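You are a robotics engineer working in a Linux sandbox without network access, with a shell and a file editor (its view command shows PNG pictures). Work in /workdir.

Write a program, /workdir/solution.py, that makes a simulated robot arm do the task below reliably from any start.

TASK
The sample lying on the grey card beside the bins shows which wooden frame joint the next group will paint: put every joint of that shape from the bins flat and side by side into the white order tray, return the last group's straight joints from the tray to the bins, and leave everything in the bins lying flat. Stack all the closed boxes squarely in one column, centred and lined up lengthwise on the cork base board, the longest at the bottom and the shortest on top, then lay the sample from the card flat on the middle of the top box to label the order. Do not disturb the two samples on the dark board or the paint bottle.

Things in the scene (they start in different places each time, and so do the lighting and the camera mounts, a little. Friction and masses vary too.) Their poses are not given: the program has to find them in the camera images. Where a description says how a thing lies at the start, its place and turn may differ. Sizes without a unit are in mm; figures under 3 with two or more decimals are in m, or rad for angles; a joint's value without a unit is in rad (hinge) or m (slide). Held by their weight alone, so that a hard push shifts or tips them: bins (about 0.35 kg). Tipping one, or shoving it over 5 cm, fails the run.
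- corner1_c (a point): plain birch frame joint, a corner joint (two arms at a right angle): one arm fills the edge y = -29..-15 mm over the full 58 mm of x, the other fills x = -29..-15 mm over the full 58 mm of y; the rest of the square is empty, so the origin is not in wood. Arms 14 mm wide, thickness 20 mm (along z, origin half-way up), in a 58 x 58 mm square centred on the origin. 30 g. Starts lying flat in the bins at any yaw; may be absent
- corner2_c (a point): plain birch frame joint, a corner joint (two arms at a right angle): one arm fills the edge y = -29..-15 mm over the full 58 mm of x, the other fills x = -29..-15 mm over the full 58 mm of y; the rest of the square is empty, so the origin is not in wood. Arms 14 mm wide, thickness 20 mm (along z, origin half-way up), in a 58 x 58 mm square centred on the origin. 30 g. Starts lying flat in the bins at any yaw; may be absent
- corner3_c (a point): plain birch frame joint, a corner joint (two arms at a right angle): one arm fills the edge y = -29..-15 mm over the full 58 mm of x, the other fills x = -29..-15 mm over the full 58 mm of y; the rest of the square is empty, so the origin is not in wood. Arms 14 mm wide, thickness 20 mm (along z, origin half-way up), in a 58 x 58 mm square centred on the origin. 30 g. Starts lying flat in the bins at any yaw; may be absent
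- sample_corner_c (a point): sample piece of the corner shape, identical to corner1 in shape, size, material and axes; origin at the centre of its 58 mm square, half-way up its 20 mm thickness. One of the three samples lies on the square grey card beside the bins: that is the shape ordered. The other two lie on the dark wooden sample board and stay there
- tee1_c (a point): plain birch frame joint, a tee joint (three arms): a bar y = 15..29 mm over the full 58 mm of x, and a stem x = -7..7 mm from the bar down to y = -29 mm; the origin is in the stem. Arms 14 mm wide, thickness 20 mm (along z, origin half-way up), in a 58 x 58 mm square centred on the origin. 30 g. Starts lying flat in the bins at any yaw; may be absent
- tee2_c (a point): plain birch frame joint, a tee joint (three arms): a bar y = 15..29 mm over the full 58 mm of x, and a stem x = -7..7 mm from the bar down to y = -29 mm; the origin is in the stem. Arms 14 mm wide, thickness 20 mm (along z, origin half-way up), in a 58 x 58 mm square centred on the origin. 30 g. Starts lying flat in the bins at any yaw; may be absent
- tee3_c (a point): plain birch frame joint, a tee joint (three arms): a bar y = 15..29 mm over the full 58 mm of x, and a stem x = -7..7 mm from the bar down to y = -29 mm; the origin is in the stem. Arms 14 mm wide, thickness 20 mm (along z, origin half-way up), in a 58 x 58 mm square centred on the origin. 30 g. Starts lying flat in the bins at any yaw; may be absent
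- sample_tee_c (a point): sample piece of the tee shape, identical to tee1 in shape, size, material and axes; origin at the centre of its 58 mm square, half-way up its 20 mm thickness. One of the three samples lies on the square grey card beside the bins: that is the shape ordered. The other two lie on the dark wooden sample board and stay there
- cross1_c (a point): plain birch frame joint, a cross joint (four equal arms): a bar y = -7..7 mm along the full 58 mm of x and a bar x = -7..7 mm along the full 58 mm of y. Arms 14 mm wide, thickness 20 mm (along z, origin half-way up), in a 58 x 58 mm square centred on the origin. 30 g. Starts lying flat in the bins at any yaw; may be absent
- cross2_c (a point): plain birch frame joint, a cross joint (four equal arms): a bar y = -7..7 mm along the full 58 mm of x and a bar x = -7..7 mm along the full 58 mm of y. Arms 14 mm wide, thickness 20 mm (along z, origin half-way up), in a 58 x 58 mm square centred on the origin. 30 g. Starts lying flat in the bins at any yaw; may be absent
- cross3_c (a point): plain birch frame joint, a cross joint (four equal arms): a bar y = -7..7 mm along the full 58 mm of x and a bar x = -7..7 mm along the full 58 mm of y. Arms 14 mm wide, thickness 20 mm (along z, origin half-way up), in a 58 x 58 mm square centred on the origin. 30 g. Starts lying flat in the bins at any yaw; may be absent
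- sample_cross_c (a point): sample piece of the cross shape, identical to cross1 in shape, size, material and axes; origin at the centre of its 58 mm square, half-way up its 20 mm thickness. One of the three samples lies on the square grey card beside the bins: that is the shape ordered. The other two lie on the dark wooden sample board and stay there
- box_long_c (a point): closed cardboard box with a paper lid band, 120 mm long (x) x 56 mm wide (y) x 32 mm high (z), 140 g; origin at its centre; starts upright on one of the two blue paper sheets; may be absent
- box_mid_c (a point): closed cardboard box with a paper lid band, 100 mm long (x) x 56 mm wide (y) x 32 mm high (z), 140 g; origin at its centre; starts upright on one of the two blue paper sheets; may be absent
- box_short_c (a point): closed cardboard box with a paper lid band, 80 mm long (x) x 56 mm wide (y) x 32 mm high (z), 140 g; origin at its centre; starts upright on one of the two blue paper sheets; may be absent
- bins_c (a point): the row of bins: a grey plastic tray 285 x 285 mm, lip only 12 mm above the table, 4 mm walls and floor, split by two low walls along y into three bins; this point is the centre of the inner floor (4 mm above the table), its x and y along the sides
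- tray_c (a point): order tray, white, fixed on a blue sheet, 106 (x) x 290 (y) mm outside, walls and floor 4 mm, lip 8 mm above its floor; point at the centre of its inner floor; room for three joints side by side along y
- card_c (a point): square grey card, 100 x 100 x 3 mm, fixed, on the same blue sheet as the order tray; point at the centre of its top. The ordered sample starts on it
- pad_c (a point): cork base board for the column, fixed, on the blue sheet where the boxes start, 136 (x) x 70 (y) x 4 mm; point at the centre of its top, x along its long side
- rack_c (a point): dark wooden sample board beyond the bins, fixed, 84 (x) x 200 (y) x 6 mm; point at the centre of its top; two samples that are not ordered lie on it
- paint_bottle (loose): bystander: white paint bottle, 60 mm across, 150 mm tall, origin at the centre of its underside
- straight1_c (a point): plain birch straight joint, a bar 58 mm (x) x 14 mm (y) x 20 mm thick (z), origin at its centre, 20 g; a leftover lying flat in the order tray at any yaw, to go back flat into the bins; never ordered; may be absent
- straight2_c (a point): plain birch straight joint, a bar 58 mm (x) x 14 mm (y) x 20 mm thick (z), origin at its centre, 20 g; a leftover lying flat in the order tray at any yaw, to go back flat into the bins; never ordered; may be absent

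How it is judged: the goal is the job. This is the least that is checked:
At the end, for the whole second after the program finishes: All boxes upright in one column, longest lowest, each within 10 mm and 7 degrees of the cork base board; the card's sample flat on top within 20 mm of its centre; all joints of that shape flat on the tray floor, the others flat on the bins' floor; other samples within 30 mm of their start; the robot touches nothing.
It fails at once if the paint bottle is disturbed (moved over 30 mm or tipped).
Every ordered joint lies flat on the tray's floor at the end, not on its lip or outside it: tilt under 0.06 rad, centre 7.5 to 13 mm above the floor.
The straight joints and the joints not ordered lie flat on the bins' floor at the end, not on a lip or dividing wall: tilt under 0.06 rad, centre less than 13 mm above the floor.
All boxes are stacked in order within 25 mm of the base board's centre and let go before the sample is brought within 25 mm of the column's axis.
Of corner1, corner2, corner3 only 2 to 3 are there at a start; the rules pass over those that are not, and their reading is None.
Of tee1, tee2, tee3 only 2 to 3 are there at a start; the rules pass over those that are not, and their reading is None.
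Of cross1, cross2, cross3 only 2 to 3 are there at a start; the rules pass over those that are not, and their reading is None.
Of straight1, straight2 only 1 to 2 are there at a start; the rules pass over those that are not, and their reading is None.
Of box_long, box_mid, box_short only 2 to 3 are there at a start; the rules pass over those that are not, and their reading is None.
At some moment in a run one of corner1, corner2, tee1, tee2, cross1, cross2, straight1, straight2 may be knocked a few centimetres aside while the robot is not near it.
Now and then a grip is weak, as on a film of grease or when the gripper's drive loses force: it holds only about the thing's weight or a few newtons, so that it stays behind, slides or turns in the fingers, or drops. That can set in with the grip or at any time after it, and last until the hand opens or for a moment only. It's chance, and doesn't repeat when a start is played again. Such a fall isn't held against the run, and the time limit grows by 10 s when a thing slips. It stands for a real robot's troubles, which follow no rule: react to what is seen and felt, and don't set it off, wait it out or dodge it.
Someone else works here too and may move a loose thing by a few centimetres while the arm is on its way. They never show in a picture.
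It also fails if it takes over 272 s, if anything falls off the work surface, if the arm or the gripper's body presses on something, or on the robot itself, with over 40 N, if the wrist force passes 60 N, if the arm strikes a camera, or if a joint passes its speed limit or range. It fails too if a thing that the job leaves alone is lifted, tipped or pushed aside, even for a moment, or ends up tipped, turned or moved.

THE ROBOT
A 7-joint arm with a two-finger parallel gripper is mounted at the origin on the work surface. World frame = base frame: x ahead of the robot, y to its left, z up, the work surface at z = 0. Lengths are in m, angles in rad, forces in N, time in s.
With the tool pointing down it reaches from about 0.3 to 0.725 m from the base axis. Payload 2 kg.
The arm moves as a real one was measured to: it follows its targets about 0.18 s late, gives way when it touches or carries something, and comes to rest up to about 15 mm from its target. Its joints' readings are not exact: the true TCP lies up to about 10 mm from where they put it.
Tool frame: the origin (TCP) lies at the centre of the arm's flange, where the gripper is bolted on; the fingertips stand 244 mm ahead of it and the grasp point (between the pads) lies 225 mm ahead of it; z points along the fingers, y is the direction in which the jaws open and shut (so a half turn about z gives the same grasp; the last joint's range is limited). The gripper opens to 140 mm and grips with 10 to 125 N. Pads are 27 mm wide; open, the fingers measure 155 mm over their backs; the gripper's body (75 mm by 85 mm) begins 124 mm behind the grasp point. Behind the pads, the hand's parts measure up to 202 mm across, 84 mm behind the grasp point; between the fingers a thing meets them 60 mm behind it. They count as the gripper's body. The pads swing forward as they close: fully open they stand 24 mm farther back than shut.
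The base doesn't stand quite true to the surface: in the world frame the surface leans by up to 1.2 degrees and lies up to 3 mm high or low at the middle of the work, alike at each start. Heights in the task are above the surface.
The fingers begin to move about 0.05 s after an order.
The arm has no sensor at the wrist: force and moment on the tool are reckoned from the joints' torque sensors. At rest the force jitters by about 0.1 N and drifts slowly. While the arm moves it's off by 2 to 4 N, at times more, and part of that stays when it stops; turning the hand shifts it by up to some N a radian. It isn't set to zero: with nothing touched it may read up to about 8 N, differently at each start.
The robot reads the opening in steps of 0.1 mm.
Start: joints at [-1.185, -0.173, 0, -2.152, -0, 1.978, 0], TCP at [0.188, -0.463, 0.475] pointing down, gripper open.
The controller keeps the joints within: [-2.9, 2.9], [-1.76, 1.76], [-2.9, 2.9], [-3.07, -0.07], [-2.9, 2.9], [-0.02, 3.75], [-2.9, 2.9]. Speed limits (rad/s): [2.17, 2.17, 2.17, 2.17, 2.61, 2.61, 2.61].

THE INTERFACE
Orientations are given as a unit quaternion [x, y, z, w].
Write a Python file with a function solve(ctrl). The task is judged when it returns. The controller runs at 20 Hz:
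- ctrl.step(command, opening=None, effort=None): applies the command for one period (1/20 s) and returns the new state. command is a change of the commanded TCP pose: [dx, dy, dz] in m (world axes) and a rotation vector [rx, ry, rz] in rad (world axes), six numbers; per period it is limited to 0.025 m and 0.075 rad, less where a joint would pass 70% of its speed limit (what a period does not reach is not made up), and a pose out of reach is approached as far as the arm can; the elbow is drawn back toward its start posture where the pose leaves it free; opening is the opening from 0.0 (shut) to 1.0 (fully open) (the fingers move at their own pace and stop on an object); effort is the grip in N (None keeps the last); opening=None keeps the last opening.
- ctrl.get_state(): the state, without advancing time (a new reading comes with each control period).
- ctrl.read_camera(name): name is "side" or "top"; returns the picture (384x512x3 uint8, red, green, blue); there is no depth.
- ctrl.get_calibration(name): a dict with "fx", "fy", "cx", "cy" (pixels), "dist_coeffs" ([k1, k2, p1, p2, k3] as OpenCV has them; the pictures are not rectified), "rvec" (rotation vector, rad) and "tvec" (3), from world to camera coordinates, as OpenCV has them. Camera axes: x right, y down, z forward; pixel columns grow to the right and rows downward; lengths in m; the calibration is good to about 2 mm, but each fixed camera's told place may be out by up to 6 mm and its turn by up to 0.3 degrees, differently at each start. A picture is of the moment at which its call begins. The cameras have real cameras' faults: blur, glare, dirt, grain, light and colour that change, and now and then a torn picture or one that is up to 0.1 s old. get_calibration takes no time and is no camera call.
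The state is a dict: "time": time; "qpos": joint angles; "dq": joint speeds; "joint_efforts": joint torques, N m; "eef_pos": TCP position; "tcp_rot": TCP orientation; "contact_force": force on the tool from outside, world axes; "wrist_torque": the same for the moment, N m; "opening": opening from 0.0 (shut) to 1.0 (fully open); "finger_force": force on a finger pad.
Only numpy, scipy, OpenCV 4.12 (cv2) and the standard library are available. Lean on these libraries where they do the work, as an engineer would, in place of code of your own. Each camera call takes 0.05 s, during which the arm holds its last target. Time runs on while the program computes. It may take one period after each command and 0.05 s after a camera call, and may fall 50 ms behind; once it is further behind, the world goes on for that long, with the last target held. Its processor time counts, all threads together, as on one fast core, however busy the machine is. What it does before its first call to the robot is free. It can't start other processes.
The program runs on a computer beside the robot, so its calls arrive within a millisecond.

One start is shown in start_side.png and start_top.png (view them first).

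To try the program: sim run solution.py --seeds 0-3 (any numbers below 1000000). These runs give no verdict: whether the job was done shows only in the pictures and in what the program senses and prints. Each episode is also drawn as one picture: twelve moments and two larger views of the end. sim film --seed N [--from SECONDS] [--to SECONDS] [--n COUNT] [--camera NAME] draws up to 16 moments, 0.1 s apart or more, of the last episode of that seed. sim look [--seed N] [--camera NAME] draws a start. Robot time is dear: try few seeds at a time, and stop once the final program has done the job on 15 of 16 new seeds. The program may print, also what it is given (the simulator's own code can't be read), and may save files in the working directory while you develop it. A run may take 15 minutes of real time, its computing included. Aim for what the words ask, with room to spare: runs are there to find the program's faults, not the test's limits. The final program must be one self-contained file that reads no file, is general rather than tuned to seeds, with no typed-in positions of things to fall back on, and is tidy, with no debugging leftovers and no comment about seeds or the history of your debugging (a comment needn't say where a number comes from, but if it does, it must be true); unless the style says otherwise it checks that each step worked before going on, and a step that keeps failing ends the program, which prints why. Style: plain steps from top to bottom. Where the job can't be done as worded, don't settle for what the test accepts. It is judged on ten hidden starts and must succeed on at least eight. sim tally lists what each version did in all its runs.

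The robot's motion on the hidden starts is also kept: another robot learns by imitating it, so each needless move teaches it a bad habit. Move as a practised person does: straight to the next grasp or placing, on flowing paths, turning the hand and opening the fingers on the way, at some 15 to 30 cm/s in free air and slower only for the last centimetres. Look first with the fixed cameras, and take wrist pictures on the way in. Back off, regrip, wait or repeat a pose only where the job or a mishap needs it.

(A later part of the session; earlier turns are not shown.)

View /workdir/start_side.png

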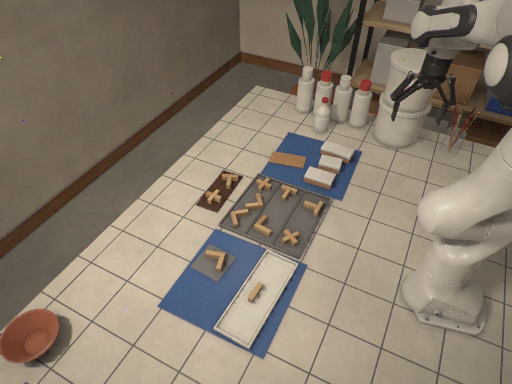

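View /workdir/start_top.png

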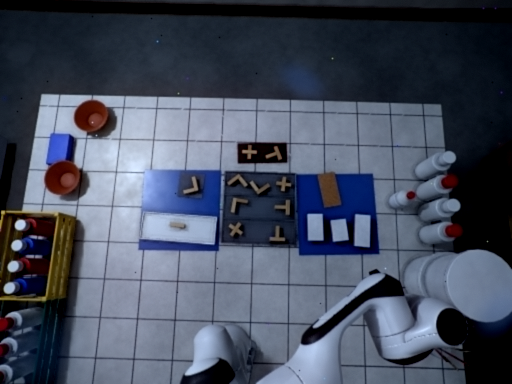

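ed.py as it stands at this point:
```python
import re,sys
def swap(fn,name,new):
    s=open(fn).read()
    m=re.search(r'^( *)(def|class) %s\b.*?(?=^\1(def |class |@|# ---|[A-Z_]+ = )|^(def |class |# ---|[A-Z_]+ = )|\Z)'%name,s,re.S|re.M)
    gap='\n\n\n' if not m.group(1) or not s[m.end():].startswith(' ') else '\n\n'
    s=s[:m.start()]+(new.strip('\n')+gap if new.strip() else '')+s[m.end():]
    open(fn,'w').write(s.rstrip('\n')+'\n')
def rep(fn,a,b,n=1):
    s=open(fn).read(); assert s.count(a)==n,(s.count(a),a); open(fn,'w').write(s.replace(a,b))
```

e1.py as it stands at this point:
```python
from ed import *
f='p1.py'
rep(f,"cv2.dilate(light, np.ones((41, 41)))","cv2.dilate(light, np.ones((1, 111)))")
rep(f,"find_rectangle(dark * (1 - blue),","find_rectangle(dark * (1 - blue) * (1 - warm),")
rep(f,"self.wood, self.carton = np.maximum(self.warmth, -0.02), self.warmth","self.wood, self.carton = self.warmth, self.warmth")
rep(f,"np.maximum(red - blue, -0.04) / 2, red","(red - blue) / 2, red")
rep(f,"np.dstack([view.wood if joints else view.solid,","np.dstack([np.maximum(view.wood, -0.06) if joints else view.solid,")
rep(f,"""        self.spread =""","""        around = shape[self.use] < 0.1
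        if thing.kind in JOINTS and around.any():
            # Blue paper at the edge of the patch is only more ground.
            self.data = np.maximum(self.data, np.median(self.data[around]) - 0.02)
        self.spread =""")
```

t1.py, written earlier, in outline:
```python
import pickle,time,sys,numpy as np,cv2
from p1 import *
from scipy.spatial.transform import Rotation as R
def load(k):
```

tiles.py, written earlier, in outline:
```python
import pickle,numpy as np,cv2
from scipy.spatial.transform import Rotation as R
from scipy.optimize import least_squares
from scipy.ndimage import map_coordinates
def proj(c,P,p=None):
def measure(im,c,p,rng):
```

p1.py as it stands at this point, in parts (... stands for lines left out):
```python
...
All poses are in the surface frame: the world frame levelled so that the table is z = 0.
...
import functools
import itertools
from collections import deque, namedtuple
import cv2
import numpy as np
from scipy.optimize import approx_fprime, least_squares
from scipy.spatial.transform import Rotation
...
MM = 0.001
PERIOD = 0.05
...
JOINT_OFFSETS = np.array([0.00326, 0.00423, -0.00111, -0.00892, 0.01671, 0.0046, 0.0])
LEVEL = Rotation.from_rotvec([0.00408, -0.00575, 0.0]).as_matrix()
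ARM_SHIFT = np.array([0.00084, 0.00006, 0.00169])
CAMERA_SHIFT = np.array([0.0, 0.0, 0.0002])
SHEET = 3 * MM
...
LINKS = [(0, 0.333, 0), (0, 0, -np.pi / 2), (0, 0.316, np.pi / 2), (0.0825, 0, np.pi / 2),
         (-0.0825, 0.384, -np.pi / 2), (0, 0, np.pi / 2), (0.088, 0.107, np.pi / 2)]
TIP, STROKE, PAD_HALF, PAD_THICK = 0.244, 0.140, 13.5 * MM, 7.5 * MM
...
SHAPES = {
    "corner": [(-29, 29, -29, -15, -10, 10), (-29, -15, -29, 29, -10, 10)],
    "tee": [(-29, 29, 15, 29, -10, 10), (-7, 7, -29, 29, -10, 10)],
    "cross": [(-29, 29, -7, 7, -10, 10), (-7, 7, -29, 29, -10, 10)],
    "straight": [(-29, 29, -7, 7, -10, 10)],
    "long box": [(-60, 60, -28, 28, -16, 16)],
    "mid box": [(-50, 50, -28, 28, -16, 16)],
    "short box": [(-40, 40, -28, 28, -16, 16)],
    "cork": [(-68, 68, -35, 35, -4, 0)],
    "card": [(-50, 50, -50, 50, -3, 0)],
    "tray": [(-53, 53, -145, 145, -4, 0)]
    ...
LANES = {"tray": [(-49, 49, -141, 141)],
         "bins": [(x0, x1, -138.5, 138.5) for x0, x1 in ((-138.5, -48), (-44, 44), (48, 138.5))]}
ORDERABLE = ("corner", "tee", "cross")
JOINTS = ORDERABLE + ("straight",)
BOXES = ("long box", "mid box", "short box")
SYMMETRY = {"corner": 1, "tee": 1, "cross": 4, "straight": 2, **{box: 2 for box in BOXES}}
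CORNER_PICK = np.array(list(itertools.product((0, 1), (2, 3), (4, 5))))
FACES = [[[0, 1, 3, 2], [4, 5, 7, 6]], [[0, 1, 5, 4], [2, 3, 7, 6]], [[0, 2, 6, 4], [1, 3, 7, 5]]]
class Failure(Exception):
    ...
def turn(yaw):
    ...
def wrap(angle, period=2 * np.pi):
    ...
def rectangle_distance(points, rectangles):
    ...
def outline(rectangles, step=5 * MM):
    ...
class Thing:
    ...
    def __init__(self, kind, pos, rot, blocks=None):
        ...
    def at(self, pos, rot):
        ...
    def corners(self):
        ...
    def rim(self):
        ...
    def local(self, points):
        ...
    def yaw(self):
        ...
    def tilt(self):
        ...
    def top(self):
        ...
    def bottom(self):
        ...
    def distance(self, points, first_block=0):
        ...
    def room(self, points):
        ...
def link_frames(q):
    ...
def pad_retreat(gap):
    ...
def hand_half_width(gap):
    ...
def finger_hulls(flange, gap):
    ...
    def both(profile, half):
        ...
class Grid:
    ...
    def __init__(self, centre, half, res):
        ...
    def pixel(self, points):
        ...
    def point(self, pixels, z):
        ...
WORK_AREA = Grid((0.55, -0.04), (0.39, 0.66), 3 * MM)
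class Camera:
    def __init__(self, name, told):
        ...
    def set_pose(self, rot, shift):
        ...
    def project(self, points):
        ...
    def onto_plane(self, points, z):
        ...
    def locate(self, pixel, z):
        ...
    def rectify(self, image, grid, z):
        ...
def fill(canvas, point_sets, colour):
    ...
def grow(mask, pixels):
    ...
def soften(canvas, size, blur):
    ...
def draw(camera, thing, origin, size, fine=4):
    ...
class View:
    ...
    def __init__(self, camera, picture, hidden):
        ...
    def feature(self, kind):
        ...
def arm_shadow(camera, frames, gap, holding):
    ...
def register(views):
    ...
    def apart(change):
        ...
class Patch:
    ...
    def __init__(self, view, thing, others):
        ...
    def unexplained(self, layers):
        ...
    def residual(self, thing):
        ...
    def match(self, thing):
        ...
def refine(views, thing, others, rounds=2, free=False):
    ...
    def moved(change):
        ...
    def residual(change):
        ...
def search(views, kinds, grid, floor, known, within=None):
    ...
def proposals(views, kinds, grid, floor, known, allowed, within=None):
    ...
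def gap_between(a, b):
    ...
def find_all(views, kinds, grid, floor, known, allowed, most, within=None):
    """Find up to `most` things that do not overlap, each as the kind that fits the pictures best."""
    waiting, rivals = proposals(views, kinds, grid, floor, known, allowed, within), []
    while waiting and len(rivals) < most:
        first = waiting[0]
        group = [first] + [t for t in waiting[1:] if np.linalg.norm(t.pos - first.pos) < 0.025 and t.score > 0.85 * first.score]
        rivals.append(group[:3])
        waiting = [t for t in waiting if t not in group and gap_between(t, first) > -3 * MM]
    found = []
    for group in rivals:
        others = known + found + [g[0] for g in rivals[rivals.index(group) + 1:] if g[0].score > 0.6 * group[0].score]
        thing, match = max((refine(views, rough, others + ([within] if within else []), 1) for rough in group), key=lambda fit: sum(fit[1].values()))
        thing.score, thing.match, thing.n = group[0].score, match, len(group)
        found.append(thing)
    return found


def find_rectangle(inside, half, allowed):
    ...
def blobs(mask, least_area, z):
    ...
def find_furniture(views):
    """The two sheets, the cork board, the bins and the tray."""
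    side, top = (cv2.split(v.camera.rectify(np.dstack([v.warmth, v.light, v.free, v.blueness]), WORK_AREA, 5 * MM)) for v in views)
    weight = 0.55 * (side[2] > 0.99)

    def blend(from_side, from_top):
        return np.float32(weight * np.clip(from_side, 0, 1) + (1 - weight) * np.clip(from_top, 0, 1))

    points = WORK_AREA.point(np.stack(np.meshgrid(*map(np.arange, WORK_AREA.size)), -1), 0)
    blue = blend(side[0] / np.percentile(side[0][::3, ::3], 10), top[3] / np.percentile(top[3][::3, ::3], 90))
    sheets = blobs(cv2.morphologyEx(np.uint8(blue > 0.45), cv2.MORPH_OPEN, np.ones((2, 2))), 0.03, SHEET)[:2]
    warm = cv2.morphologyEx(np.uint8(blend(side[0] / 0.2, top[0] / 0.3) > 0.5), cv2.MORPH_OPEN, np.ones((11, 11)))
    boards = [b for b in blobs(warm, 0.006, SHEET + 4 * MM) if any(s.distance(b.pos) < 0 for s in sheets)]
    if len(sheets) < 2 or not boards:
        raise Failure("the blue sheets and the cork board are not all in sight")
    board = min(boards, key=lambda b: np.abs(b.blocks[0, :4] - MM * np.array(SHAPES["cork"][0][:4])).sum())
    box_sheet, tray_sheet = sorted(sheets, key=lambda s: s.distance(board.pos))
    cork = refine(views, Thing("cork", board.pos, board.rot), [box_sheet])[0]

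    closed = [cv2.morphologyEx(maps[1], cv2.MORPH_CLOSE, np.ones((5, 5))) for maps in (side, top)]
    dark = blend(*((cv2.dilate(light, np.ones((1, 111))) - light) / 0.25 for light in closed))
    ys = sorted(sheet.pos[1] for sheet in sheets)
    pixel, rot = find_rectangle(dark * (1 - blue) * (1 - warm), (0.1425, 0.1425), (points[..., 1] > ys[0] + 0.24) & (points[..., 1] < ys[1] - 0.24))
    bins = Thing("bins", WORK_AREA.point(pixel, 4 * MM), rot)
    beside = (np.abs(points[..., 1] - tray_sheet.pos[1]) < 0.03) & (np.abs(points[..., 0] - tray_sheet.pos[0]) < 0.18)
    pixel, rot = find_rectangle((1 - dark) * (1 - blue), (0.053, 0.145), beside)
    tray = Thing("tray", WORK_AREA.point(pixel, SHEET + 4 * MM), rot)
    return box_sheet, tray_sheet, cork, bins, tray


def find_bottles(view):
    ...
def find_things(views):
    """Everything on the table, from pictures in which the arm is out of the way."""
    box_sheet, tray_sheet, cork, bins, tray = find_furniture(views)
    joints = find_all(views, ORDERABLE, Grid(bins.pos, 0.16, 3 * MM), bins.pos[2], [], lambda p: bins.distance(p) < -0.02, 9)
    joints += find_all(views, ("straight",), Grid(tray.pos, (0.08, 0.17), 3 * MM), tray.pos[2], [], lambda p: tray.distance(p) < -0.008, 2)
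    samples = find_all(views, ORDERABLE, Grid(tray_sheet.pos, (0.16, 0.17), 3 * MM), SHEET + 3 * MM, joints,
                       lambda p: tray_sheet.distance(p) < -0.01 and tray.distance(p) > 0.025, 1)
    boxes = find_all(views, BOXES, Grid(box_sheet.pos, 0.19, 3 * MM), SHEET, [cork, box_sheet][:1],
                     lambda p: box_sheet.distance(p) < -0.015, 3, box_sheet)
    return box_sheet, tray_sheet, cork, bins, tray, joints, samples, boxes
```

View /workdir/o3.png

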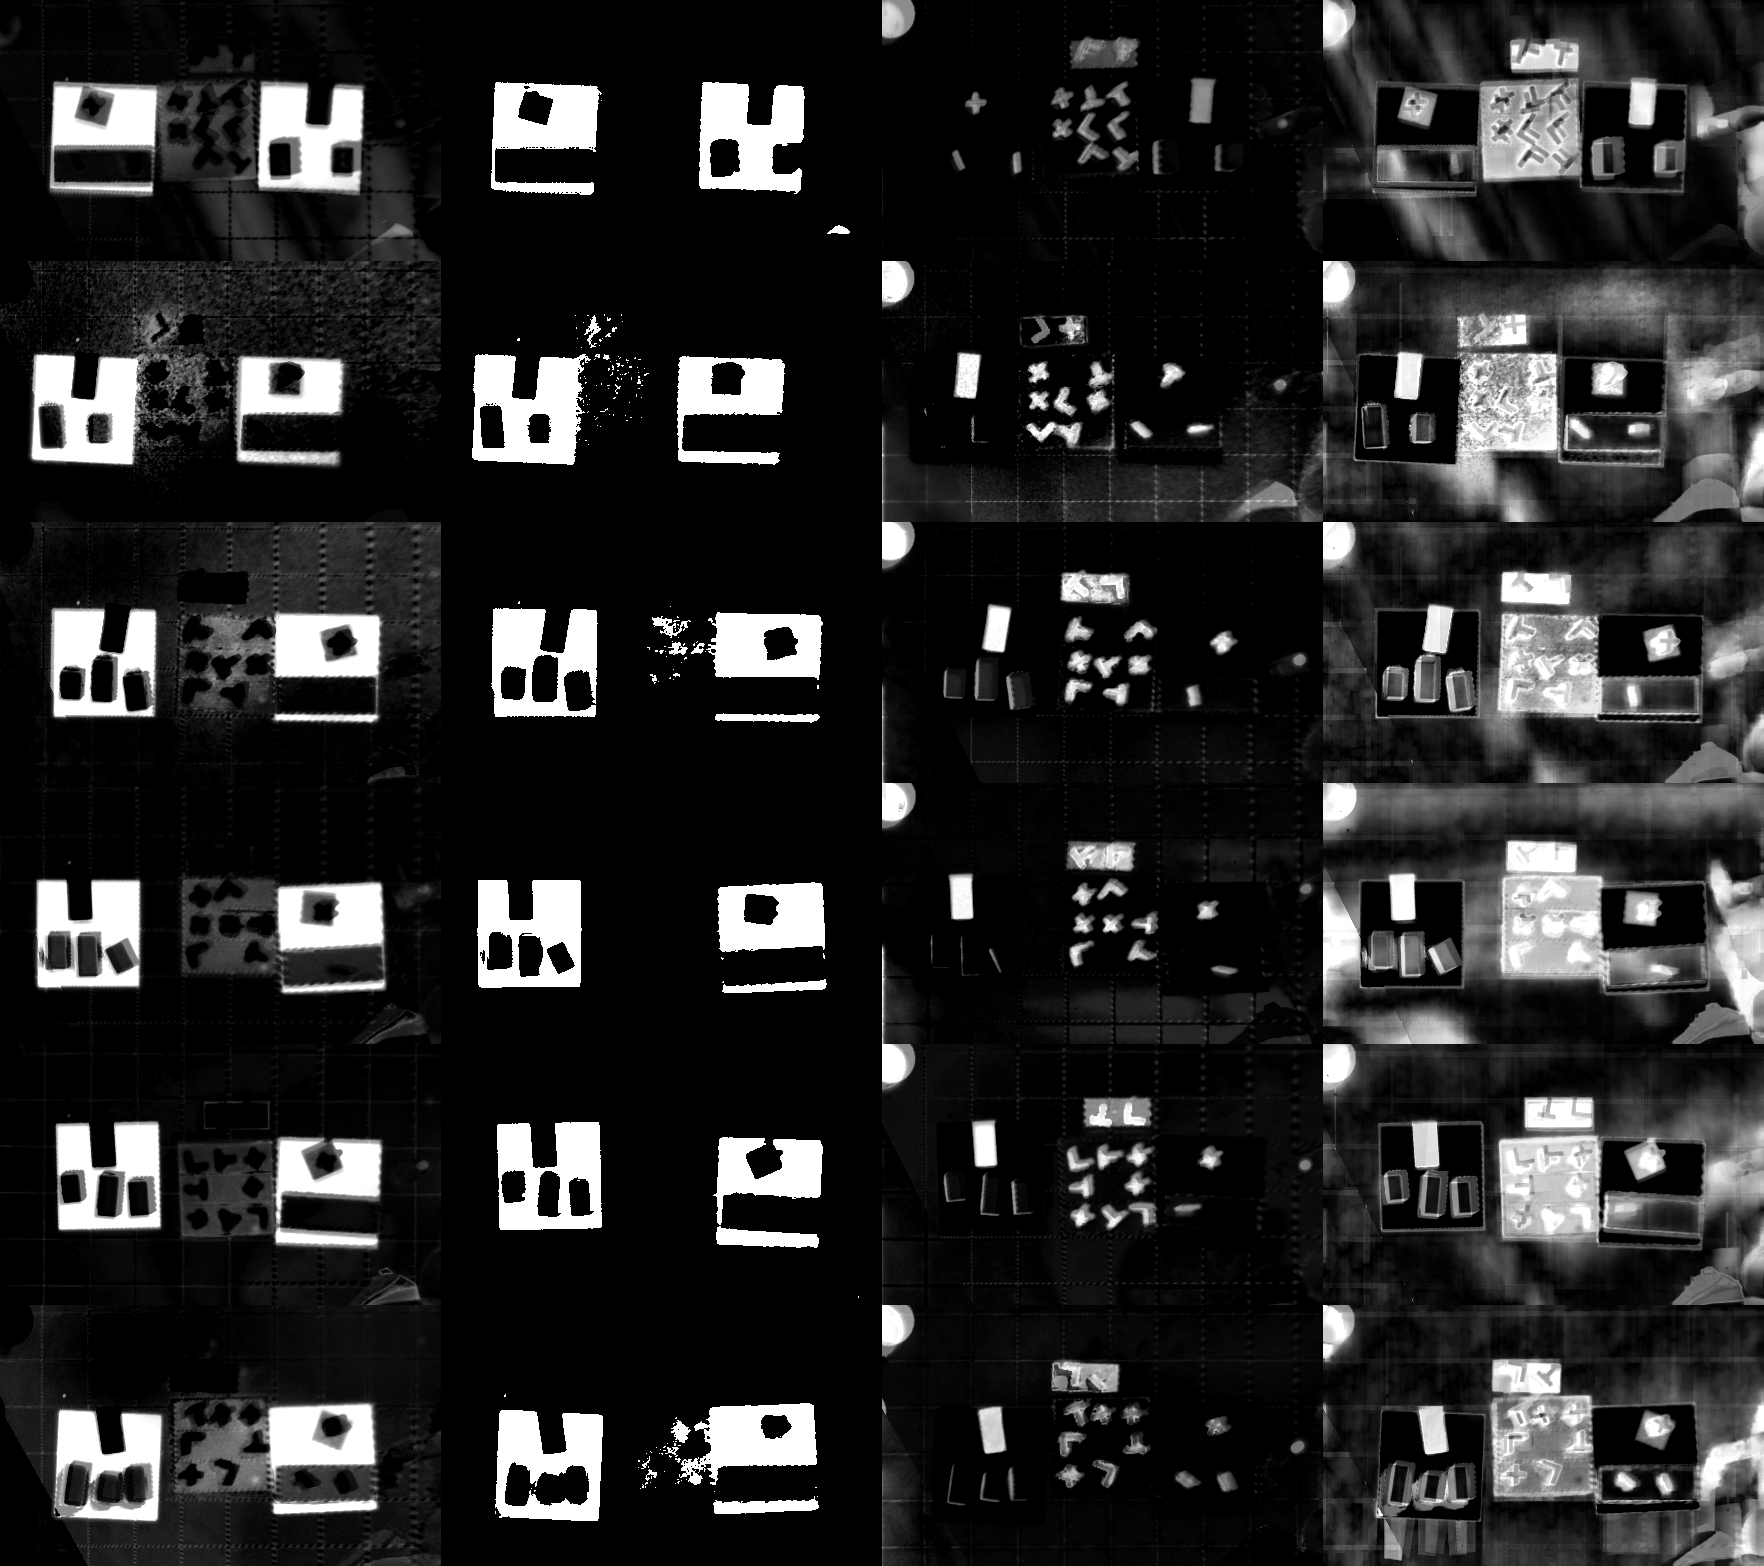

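```bash
cd /workdir; cat > e1.py <<'E'
from ed import *
f='p1.py'
rep(f,"np.uint8(blue > 0.45), cv2.MORPH_OPEN, np.ones((2, 2))","np.uint8(blue > 0.6), cv2.MORPH_OPEN, np.ones((3, 3))")
rep(f,"top[0] / 0.3) > 0.5)","top[0] / 0.3) > 0.33)")
rep(f,"""        thing.score, thing.match, thing.n = group[0].score, match, len(group)
        found.append(thing)""","""        thing.score, thing.match, thing.n = group[0].score, match, len(group)
        if match and max(match.values()) > 0.72:
            found.append(thing)""")
rep(f,"""    return box_sheet, tray_sheet, cork, bins, tray, joints""","""    bins, tray = (refine(views, c, [box_sheet, tray_sheet.at(tray_sheet.pos, tray_sheet.rot)] + joints + boxes)[0] for c in (bins, tray))
    return box_sheet, tray_sheet, cork, bins, tray, joints""")
rep(f,"""    beside = (np.abs""","""    tray_sheet = complete(tray_sheet, box_sheet)
    beside = (np.abs""") if 0 else None
E
python3 e1.py; export OPENBLAS_NUM_THREADS=1; python3 t1.py 0 18; cp o.png o2.png; python3 t1.py 18 36
cat > t4.py <<'E'
from t1 import *
import tiles
D={};F=[]
for k in range(36):
    views,cal,ims=load(k);register(views)
    bs,ts,cork,bins,tray,joints,samples,boxes=find_things(views)
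    al=[bs,ts,cork,bins,tray]+joints+samples+boxes
    for t in al[2:]:
        o=[a for a in al if a is not t and not(t.kind in LANES and a.kind in LANES)]
        try:(a,ma),(b,mb)=[refine([v],t,o) for v in views]
        except Exception as e: print(k,t.kind,e);continue
        if not ma or not mb: continue
        key=t.kind if t not in samples else 'sample'
        D.setdefault(key,[]).append([*(a.pos-b.pos)[:2]*1e3,np.degrees(wrap(a.yaw-b.yaw)),ma['side'],mb['top'],k])
    # error of the registered frame against the tile grid
    c=tiles.register(np.median(ims['side'],0),cal['side']);cam=views[0].camera
    F.append(np.concatenate([(cam.locate(tiles.proj(c,[p])[0],0)-p)[:2]*1e3 for p in np.array([[.5,-.4,0],[.5,0,0],[.5,.4,0]])]))
for k,v in D.items():
    v=np.array(v);print(k,len(v),'mean',v[:,:5].mean(0),'sd',v[:,:3].std(0),'max',abs(v[:,:3]).max(0),v[abs(v[:,:3]).argmax(0),5],'minmatch',v[:,3:5].min(0))
F=np.array(F);print(F.mean(0),F.std(0),abs(F).max(0),(F[:,:2]-F[:,4:]).std(0))
E
python3 t4.py
```

View /workdir/o.png

```text
0 73 33 t 0.02 0.68 tee1:2.2/95/95 cor1:2.2/97/96 cro1:2.1/96/94 cor1:2.0/90/94 tee1:2.0/96/92 cro1:2.0/97/91 str1:1.7/96/92 str1:1.5/92/88 tee1:2.2/95/92 sho1:2.6/94/97 mid1:2.4/96/95 lon2:2.0/91/95
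1 75 41 t 0.02 0.71 tee1:2.2/94/95 tee1:2.2/94/95 cor1:2.2/94/96 cor1:2.1/94/94 cro1:2.1/95/95 cro1:2.1/93/95 cro1:2.0/92/95 str1:1.4/94/89 tee2:2.1/96/93 lon1:3.0/95/95 mid1:2.8/95/95 sho1:2.4/95/95
2 78 48 t 0.02 0.73 cor1:2.2/89/94 cor1:2.2/93/93 tee1:2.1/94/93 tee2:2.1/95/92 cro1:2.0/92/92 cro1:2.0/93/93 tee1:2.0/94/93 cro1:2.0/93/92 str1:1.5/97/89 cor1:2.3/93/93 lon1:2.5/92/97 mid1:2.3/93/95
3 79 44 t 0.02 0.71 tee1:2.1/90/94 cor1:2.1/92/93 cor1:2.1/92/92 cro1:2.1/89/93 cro1:2.0/90/93 tee1:1.9/89/93 str1:1.6/93/89 cro1:2.0/90/90 sho1:2.3/91/97 lon1:2.3/88/97
4 75 34 t 0.02 0.74 cor1:2.1/84/94 cor1:2.0/76/93 cro1:2.0/78/91 cro1:1.9/76/90 cro1:1.9/77/92 tee1:1.8/69/91 tee2:1.8/70/91 str1:1.6/86/84 str1:1.6/90/91 tee1:2.0/82/85 sho1:2.2/75/96 lon1:1.9/61/96
5 77 50 t 0.02 0.70 cor1:2.3/97/97 tee1:2.3/95/97 tee1:2.3/96/96 cor1:2.2/96/97 cro1:2.2/95/96 cro1:2.2/95/97 tee1:2.2/95/97 cro1:2.1/96/97 str1:1.1/96/42 str1:0.9/96/24 cro1:2.1/95/93 mid1:2.7/92/98 sho1:2.6/94/97
6 50 34 t 0.02 0.69 cor1:2.2/91/94 tee1:2.0/91/87 tee1:2.0/94/92 cor1:2.0/89/92 cro1:2.0/90/92 tee1:2.0/94/93 cro1:1.9/92/91 str1:1.6/94/92 cro1:2.0/94/89 lon1:2.4/81/96 sho1:2.3/78/95 mid2:2.3/78/97
7 77 50 t 0.02 0.68 cor1:2.2/89/94 cor1:2.1/92/91 tee1:2.1/92/92 cor1:2.1/90/94 cro1:2.0/87/91 cro1:2.0/91/91 tee1:1.9/87/91 cro1:1.9/89/91 str1:1.6/94/89 str1:1.5/92/91 cro1:1.9/93/91 mid1:2.5/81/97 sho1:2.4/83/97
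8 69 48 t 0.02 0.71 cor1:2.1/96/93 tee1:2.1/94/91 tee1:2.1/93/91 cor1:2.1/95/92 cro1:2.0/95/89 cro1:1.9/93/91 cro1:1.9/93/89 str1:1.5/89/94 tee1:2.0/91/90 mid1:3.0/96/94 lon1:2.6/96/95 lon2:0.5/95/50
9 57 27 t 0.02 0.66 cor1:2.0/95/86 cor1:2.0/96/88 cor1:2.0/95/90 tee1:2.0/97/83 cro1:2.0/96/88 tee1:1.9/96/80 cro1:1.9/95/82 str1:1.8/92/93 str1:1.8/94/91 tee1:2.2/94/85 lon1:3.3/96/86 mid1:2.8/96/81
10 72 41 t 0.02 0.71 cor1:2.1/95/91 tee1:2.0/92/89 tee1:2.0/95/91 cor1:2.0/95/91 cro1:2.0/94/90 cro1:2.0/96/91 cro1:1.9/95/90 tee1:1.8/94/90 str1:1.6/90/90 cro1:2.0/93/88 mid1:3.2/94/98 sho1:2.5/95/97
11 46 21 t 0.02 0.69 cor1:2.1/95/81 cro1:2.0/92/83 cro1:2.0/94/82 cor1:1.9/93/71 cor1:1.9/93/74 tee2:1.8/93/75 tee1:1.8/93/69 tee1:1.8/85/71 str1:1.7/93/83 str1:1.6/93/92 cro1:2.0/95/87 mid1:3.1/90/94 sho1:2.4/88/92
12 78 34 t 0.02 0.70 cor1:2.1/92/91 cor1:2.1/93/88 tee1:2.1/91/91 tee1:2.0/92/90 cor1:2.0/90/91 tee1:2.0/86/90 cro1:1.9/89/90 cro1:1.9/86/90 str1:1.5/94/92 tee2:1.8/89/90 mid1:2.7/73/97 lon1:2.3/78/96 sho1:2.0/74/94
13 75 44 t 0.02 0.69 cor1:2.2/94/95 cor1:2.1/94/92 tee1:2.1/95/94 cro1:2.1/94/93 tee1:2.1/96/92 tee2:2.0/93/94 cro1:1.9/93/94 cor1:1.9/92/93 str1:1.7/95/89 cro1:2.1/95/93 mid1:2.5/89/96 lon1:2.4/89/91 sho1:1.8/92/73
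14 76 46 t 0.02 0.67 cor1:2.2/87/95 tee1:2.2/84/94 cor1:2.2/89/96 tee1:2.0/80/95 cro1:2.0/87/95 cro1:1.9/84/95 cor1:1.8/73/95 str1:1.4/91/81 cro1:2.1/86/95 lon1:2.9/88/96 mid1:2.8/96/96
15 74 46 t 0.02 0.68 cor1:2.1/93/95 tee1:2.0/81/93 cor1:2.0/84/93 cro1:2.0/86/93 tee1:2.0/82/92 tee1:1.9/77/93 cro1:1.9/83/93 cor1:1.8/88/94 str1:1.6/89/90 str1:1.4/88/89 tee1:2.0/90/91 lon1:3.0/86/97 sho1:2.5/91/97
16 73 44 t 0.02 0.70 cor1:2.0/91/90 tee1:2.0/88/87 cor1:2.0/90/90 tee1:1.9/87/87 cro1:1.9/88/88 cro1:1.9/90/88 cro1:1.9/86/86 cor1:1.7/87/86 str1:1.5/92/91 cro1:1.9/93/85 lon1:2.9/71/98 sho1:2.4/87/96 mid1:2.4/85/95
17 73 37 t 0.02 0.74 cor1:2.1/93/96 tee1:2.1/91/96 cro1:2.1/92/96 cro1:2.1/94/95 cro1:2.1/93/95 tee1:2.1/94/95 cor1:2.0/91/96 cor1:1.9/90/95 str1:1.7/93/91 cro1:2.1/92/95 sho1:2.4/86/96 lon2:1.8/89/96
18 59 36 t 0.02 0.72 cor1:2.1/88/88 cor1:2.0/91/89 tee1:2.0/94/90 tee1:2.0/95/89 cro1:1.9/94/87 cro1:1.9/92/89 cro1:1.9/93/88 tee1:1.9/93/88 cor1:1.8/90/89 str1:1.6/94/87 cor1:1.8/67/87 lon1:3.2/93/97 mid1:2.7/93/95
19 66 37 t 0.02 0.71 cor1:2.1/93/92 tee1:2.0/92/91 cor1:2.0/79/91 cro1:2.0/91/90 tee1:2.0/86/91 tee1:2.0/90/89 cro1:1.9/87/91 str1:1.5/94/93 cro1:1.9/93/90 mid1:2.9/80/97 lon1:2.8/78/96
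20 73 32 t 0.02 0.68 cor1:2.2/93/94 cor1:2.1/90/96 tee1:2.0/90/86 cro1:2.0/89/93 cro1:2.0/92/93 cro1:1.8/91/85 tee1:1.8/89/80 str1:1.5/91/83 cro1:2.2/90/92 sho1:2.7/89/91 lon1:2.7/94/89 mid1:2.3/92/93
21 65 34 t 0.02 0.69 cor1:2.0/87/86 tee1:2.0/89/85 tee1:1.9/89/85 cor1:1.9/85/85 tee1:1.9/85/85 cro1:1.9/83/84 cor1:1.8/79/86 cro1:1.8/81/86 str1:1.6/93/88 tee1:1.8/87/80 mid1:2.7/83/98 lon1:2.5/89/98 sho1:2.1/91/98
22 75 39 t 0.02 0.69 tee1:2.2/94/93 cro1:2.1/94/91 tee1:2.1/91/92 cro1:2.1/91/92 cor1:2.1/95/91 cor1:2.0/92/80 cor1:1.9/92/68 str1:1.6/94/90 str1:1.5/95/90 tee1:1.9/93/88 lon1:2.6/90/96 mid1:2.2/90/88 sho1:2.0/86/71
23 73 41 t 0.02 0.67 cor1:2.1/92/83 cro1:1.9/88/81 cor1:1.9/91/80 tee1:1.9/87/83 tee1:1.8/89/80 cro1:1.8/86/82 cro3:1.7/86/81 str1:1.6/85/85 cro2:1.6/83/81 mid1:2.7/91/97 lon1:2.4/79/97 sho1:2.3/86/97
24 74 38 t 0.02 0.69 tee1:2.1/92/89 cor1:2.1/95/88 cor1:2.0/95/87 tee2:2.0/95/89 cro1:2.0/94/87 cro1:2.0/94/89 cor1:2.0/94/87 str1:1.7/91/93 str1:1.6/96/88 cro2:2.0/96/90 lon1:2.7/90/90 sho1:2.5/92/97 mid1:2.0/92/66
25 73 38 t 0.02 0.70 cor1:2.1/91/92 cro1:2.0/92/91 tee1:2.0/85/90 tee1:1.9/94/91 tee1:1.9/89/91 cro1:1.9/83/91 cor1:1.9/91/91 cor1:1.9/89/90 cro1:1.8/84/91 str1:1.6/95/92 str1:1.6/89/93 cro1:2.0/90/90 lon1:3.4/94/96 sho1:2.6/96/97
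26 76 47 t 0.02 0.69 tee1:2.2/93/95 cor1:2.2/95/97 tee1:2.2/95/96 cro1:2.1/94/90 tee1:2.0/95/90 cro1:2.0/93/90 cor1:2.0/89/83 cro1:2.0/91/93 str1:1.5/92/85 cro1:2.1/92/90 mid1:2.6/88/97 lon1:2.6/88/97 sho1:2.4/90/95
27 62 39 t 0.02 0.73 cor1:2.0/87/86 cor1:2.0/86/86 cor1:2.0/93/87 tee1:2.0/92/87 tee1:1.9/87/87 cro1:1.9/92/86 cro1:1.9/90/86 cro1:1.8/90/86 tee1:1.8/88/87 str1:1.5/90/95 cro1:1.8/91/85 sho1:3.0/84/98 mid1:2.5/78/98
28 75 43 t 0.02 0.69 cor1:2.1/89/91 tee1:1.9/89/86 tee2:1.9/80/89 cro1:1.8/77/88 cro1:1.8/79/86 cor1:1.6/68/86 tee1:1.0/58/86 str1:1.6/91/91 str1:1.6/90/89 cro1:2.0/88/83 lon1:2.7/86/95 mid1:2.3/78/95 sho1:2.0/78/96
29 70 43 t 0.02 0.72 cor1:2.1/94/83 cor1:2.0/94/82 cor1:2.0/87/85 cro1:2.0/95/84 cro2:1.9/94/82 cro1:1.8/91/81 tee2:1.8/92/80 tee3:1.8/91/84 str1:1.6/93/83 cro1:1.9/93/87 lon1:3.4/89/97 sho1:2.6/95/98
30 72 38 t 0.02 0.69 tee1:2.1/86/94 cor1:2.0/80/96 cro1:2.0/86/96 cor1:2.0/88/95 tee1:1.9/84/94 cro1:1.9/81/95 cro1:1.9/85/95 str1:1.4/92/88 cor1:2.2/93/92 lon1:2.5/88/97 mid1:1.9/82/91 sho1:1.7/86/97
31 68 34 t 0.02 0.69 cor1:2.2/94/92 tee1:2.1/93/92 tee1:2.1/90/93 tee1:2.0/95/91 cor1:1.9/85/94 cro1:1.9/95/93 cro1:1.9/92/92 cro1:1.9/93/93 cor1:1.9/87/92 str1:1.5/94/90 str1:1.4/92/87 cor1:2.1/95/87 lon1:2.6/87/95 mid1:2.5/91/97 sho1:2.2/85/95
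32 76 39 t 0.02 0.66 cor1:2.2/95/88 tee1:2.2/96/90 cor1:2.2/95/87 tee1:2.1/96/87 cro1:2.0/95/88 cro1:2.0/95/91 str1:1.4/95/82 tee1:2.1/95/90 mid1:3.1/92/96 lon1:2.7/91/96
33 70 30 t 0.02 0.63 cor1:2.1/95/92 tee1:2.1/97/91 cor1:2.1/95/92 cor1:2.0/92/92 cro1:2.0/96/91 tee1:1.9/89/91 cro1:1.8/95/90 str1:1.6/92/92 str1:1.4/91/91 cor1:2.2/88/85 mid1:2.6/97/97 lon1:2.5/97/97 sho1:2.3/97/97
34 73 45 t 0.02 0.64 cor1:2.0/92/84 cro1:1.9/90/84 cor1:1.9/90/82 tee1:1.9/85/81 tee1:1.9/92/80 cor1:1.8/72/82 cro1:1.8/82/84 tee1:1.6/84/80 str1:1.6/92/84 str1:1.6/95/87 cro1:1.8/89/81 lon1:2.6/89/97 sho1:2.6/92/96 mid1:2.5/85/97
35 69 44 t 0.02 0.67 cor1:2.1/95/91 tee1:2.1/92/92 cor1:2.0/93/91 cro1:2.0/95/93 cro1:2.0/94/93 tee1:2.0/91/93 str1:1.5/96/89 str1:1.0/95/90 tee1:2.0/93/90 mid3:2.8/92/97 lon1:2.8/93/98 sho1:2.4/93/98
cork 35 mean [-0.8094  0.6894 -0.0486  0.9856  0.9363] sd [1.1592 0.9417 0.6204] max [3.4666 2.6389 2.2913] [ 2. 25. 19.] minmatch [0.9629 0.6237]
bins 36 mean [ 0.1581  0.6409 -0.0376  0.5939  0.5793] sd [2.1926 1.3644 0.3839] max [9.915  3.7551 1.3343] [34.  3. 28.] minmatch [0.0509 0.1366]
tray 36 mean [-0.4688 -0.6105 -0.0819  0.7584  0.7492] sd [0.8873 4.9131 0.2778] max [ 2.9468 26.4345  0.9812] [14. 35. 20.] minmatch [0.3778 0.486 ]
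tee 89 mean [-0.3743 -0.8877 -0.1125  0.9128  0.9048] sd [1.1972 1.0312 1.0847] max [3.7733 3.6163 4.0484] [34. 30. 11.] minmatch [0.5927 0.6992]
corner 91 mean [-0.5171 -0.941   0.0601  0.9174  0.911 ] sd [1.3631 1.2482 1.6233] max [5.0816 4.4528 8.4891] [28. 22. 34.] minmatch [0.7073 0.7358]
cross 90 mean [ 0.0991 -0.7243  0.0521  0.9129  0.9104] sd [0.8315 0.8502 1.0228] max [2.2237 2.7516 4.2575] [20. 14. 23.] minmatch [0.7806 0.8244]
straight 51 mean [-0.1557  0.4428  0.5678  0.9346  0.8847] sd [1.2261 2.0172 1.8602] max [5.942  7.5108 9.206 ] [14. 32. 23.] minmatch [0.8689 0.2068]
sample 36 mean [-0.1376  0.61   -0.1203  0.9164  0.8971] sd [0.8832 1.0813 0.8918] max [2.5677 2.9519 2.0471] [18.  8. 28.] minmatch [0.704  0.8114]
short box 29 mean [0.4753 0.7074 0.612  0.8931 0.9545] sd [1.4194 1.7172 1.7256] max [3.4602 4.373  8.5026] [22. 30. 12.] minmatch [0.765  0.7086]
mid box 30 mean [0.2548 0.63   0.0291 0.9008 0.9531] sd [1.0971 1.2222 0.9531] max [2.2028 3.8431 3.0552] [ 7. 28. 30.] minmatch [0.7427 0.712 ]
long box 32 mean [0.3877 0.8914 0.3223 0.8684 0.9437] sd [1.1684 2.5565 0.9539] max [ 2.8183 11.8435  5.1169] [31.  8. 12.] minmatch [-0.0988  0.333 ]
[-0.8924 -0.0032 -1.0371 -0.0862 -1.1815 -0.1347] [2.303  2.8123 2.005  2.3176 1.8701 2.1744] [5.0663 7.2184 4.5859 6.1824 4.461  5.6989] [1.2338 1.4673]
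```

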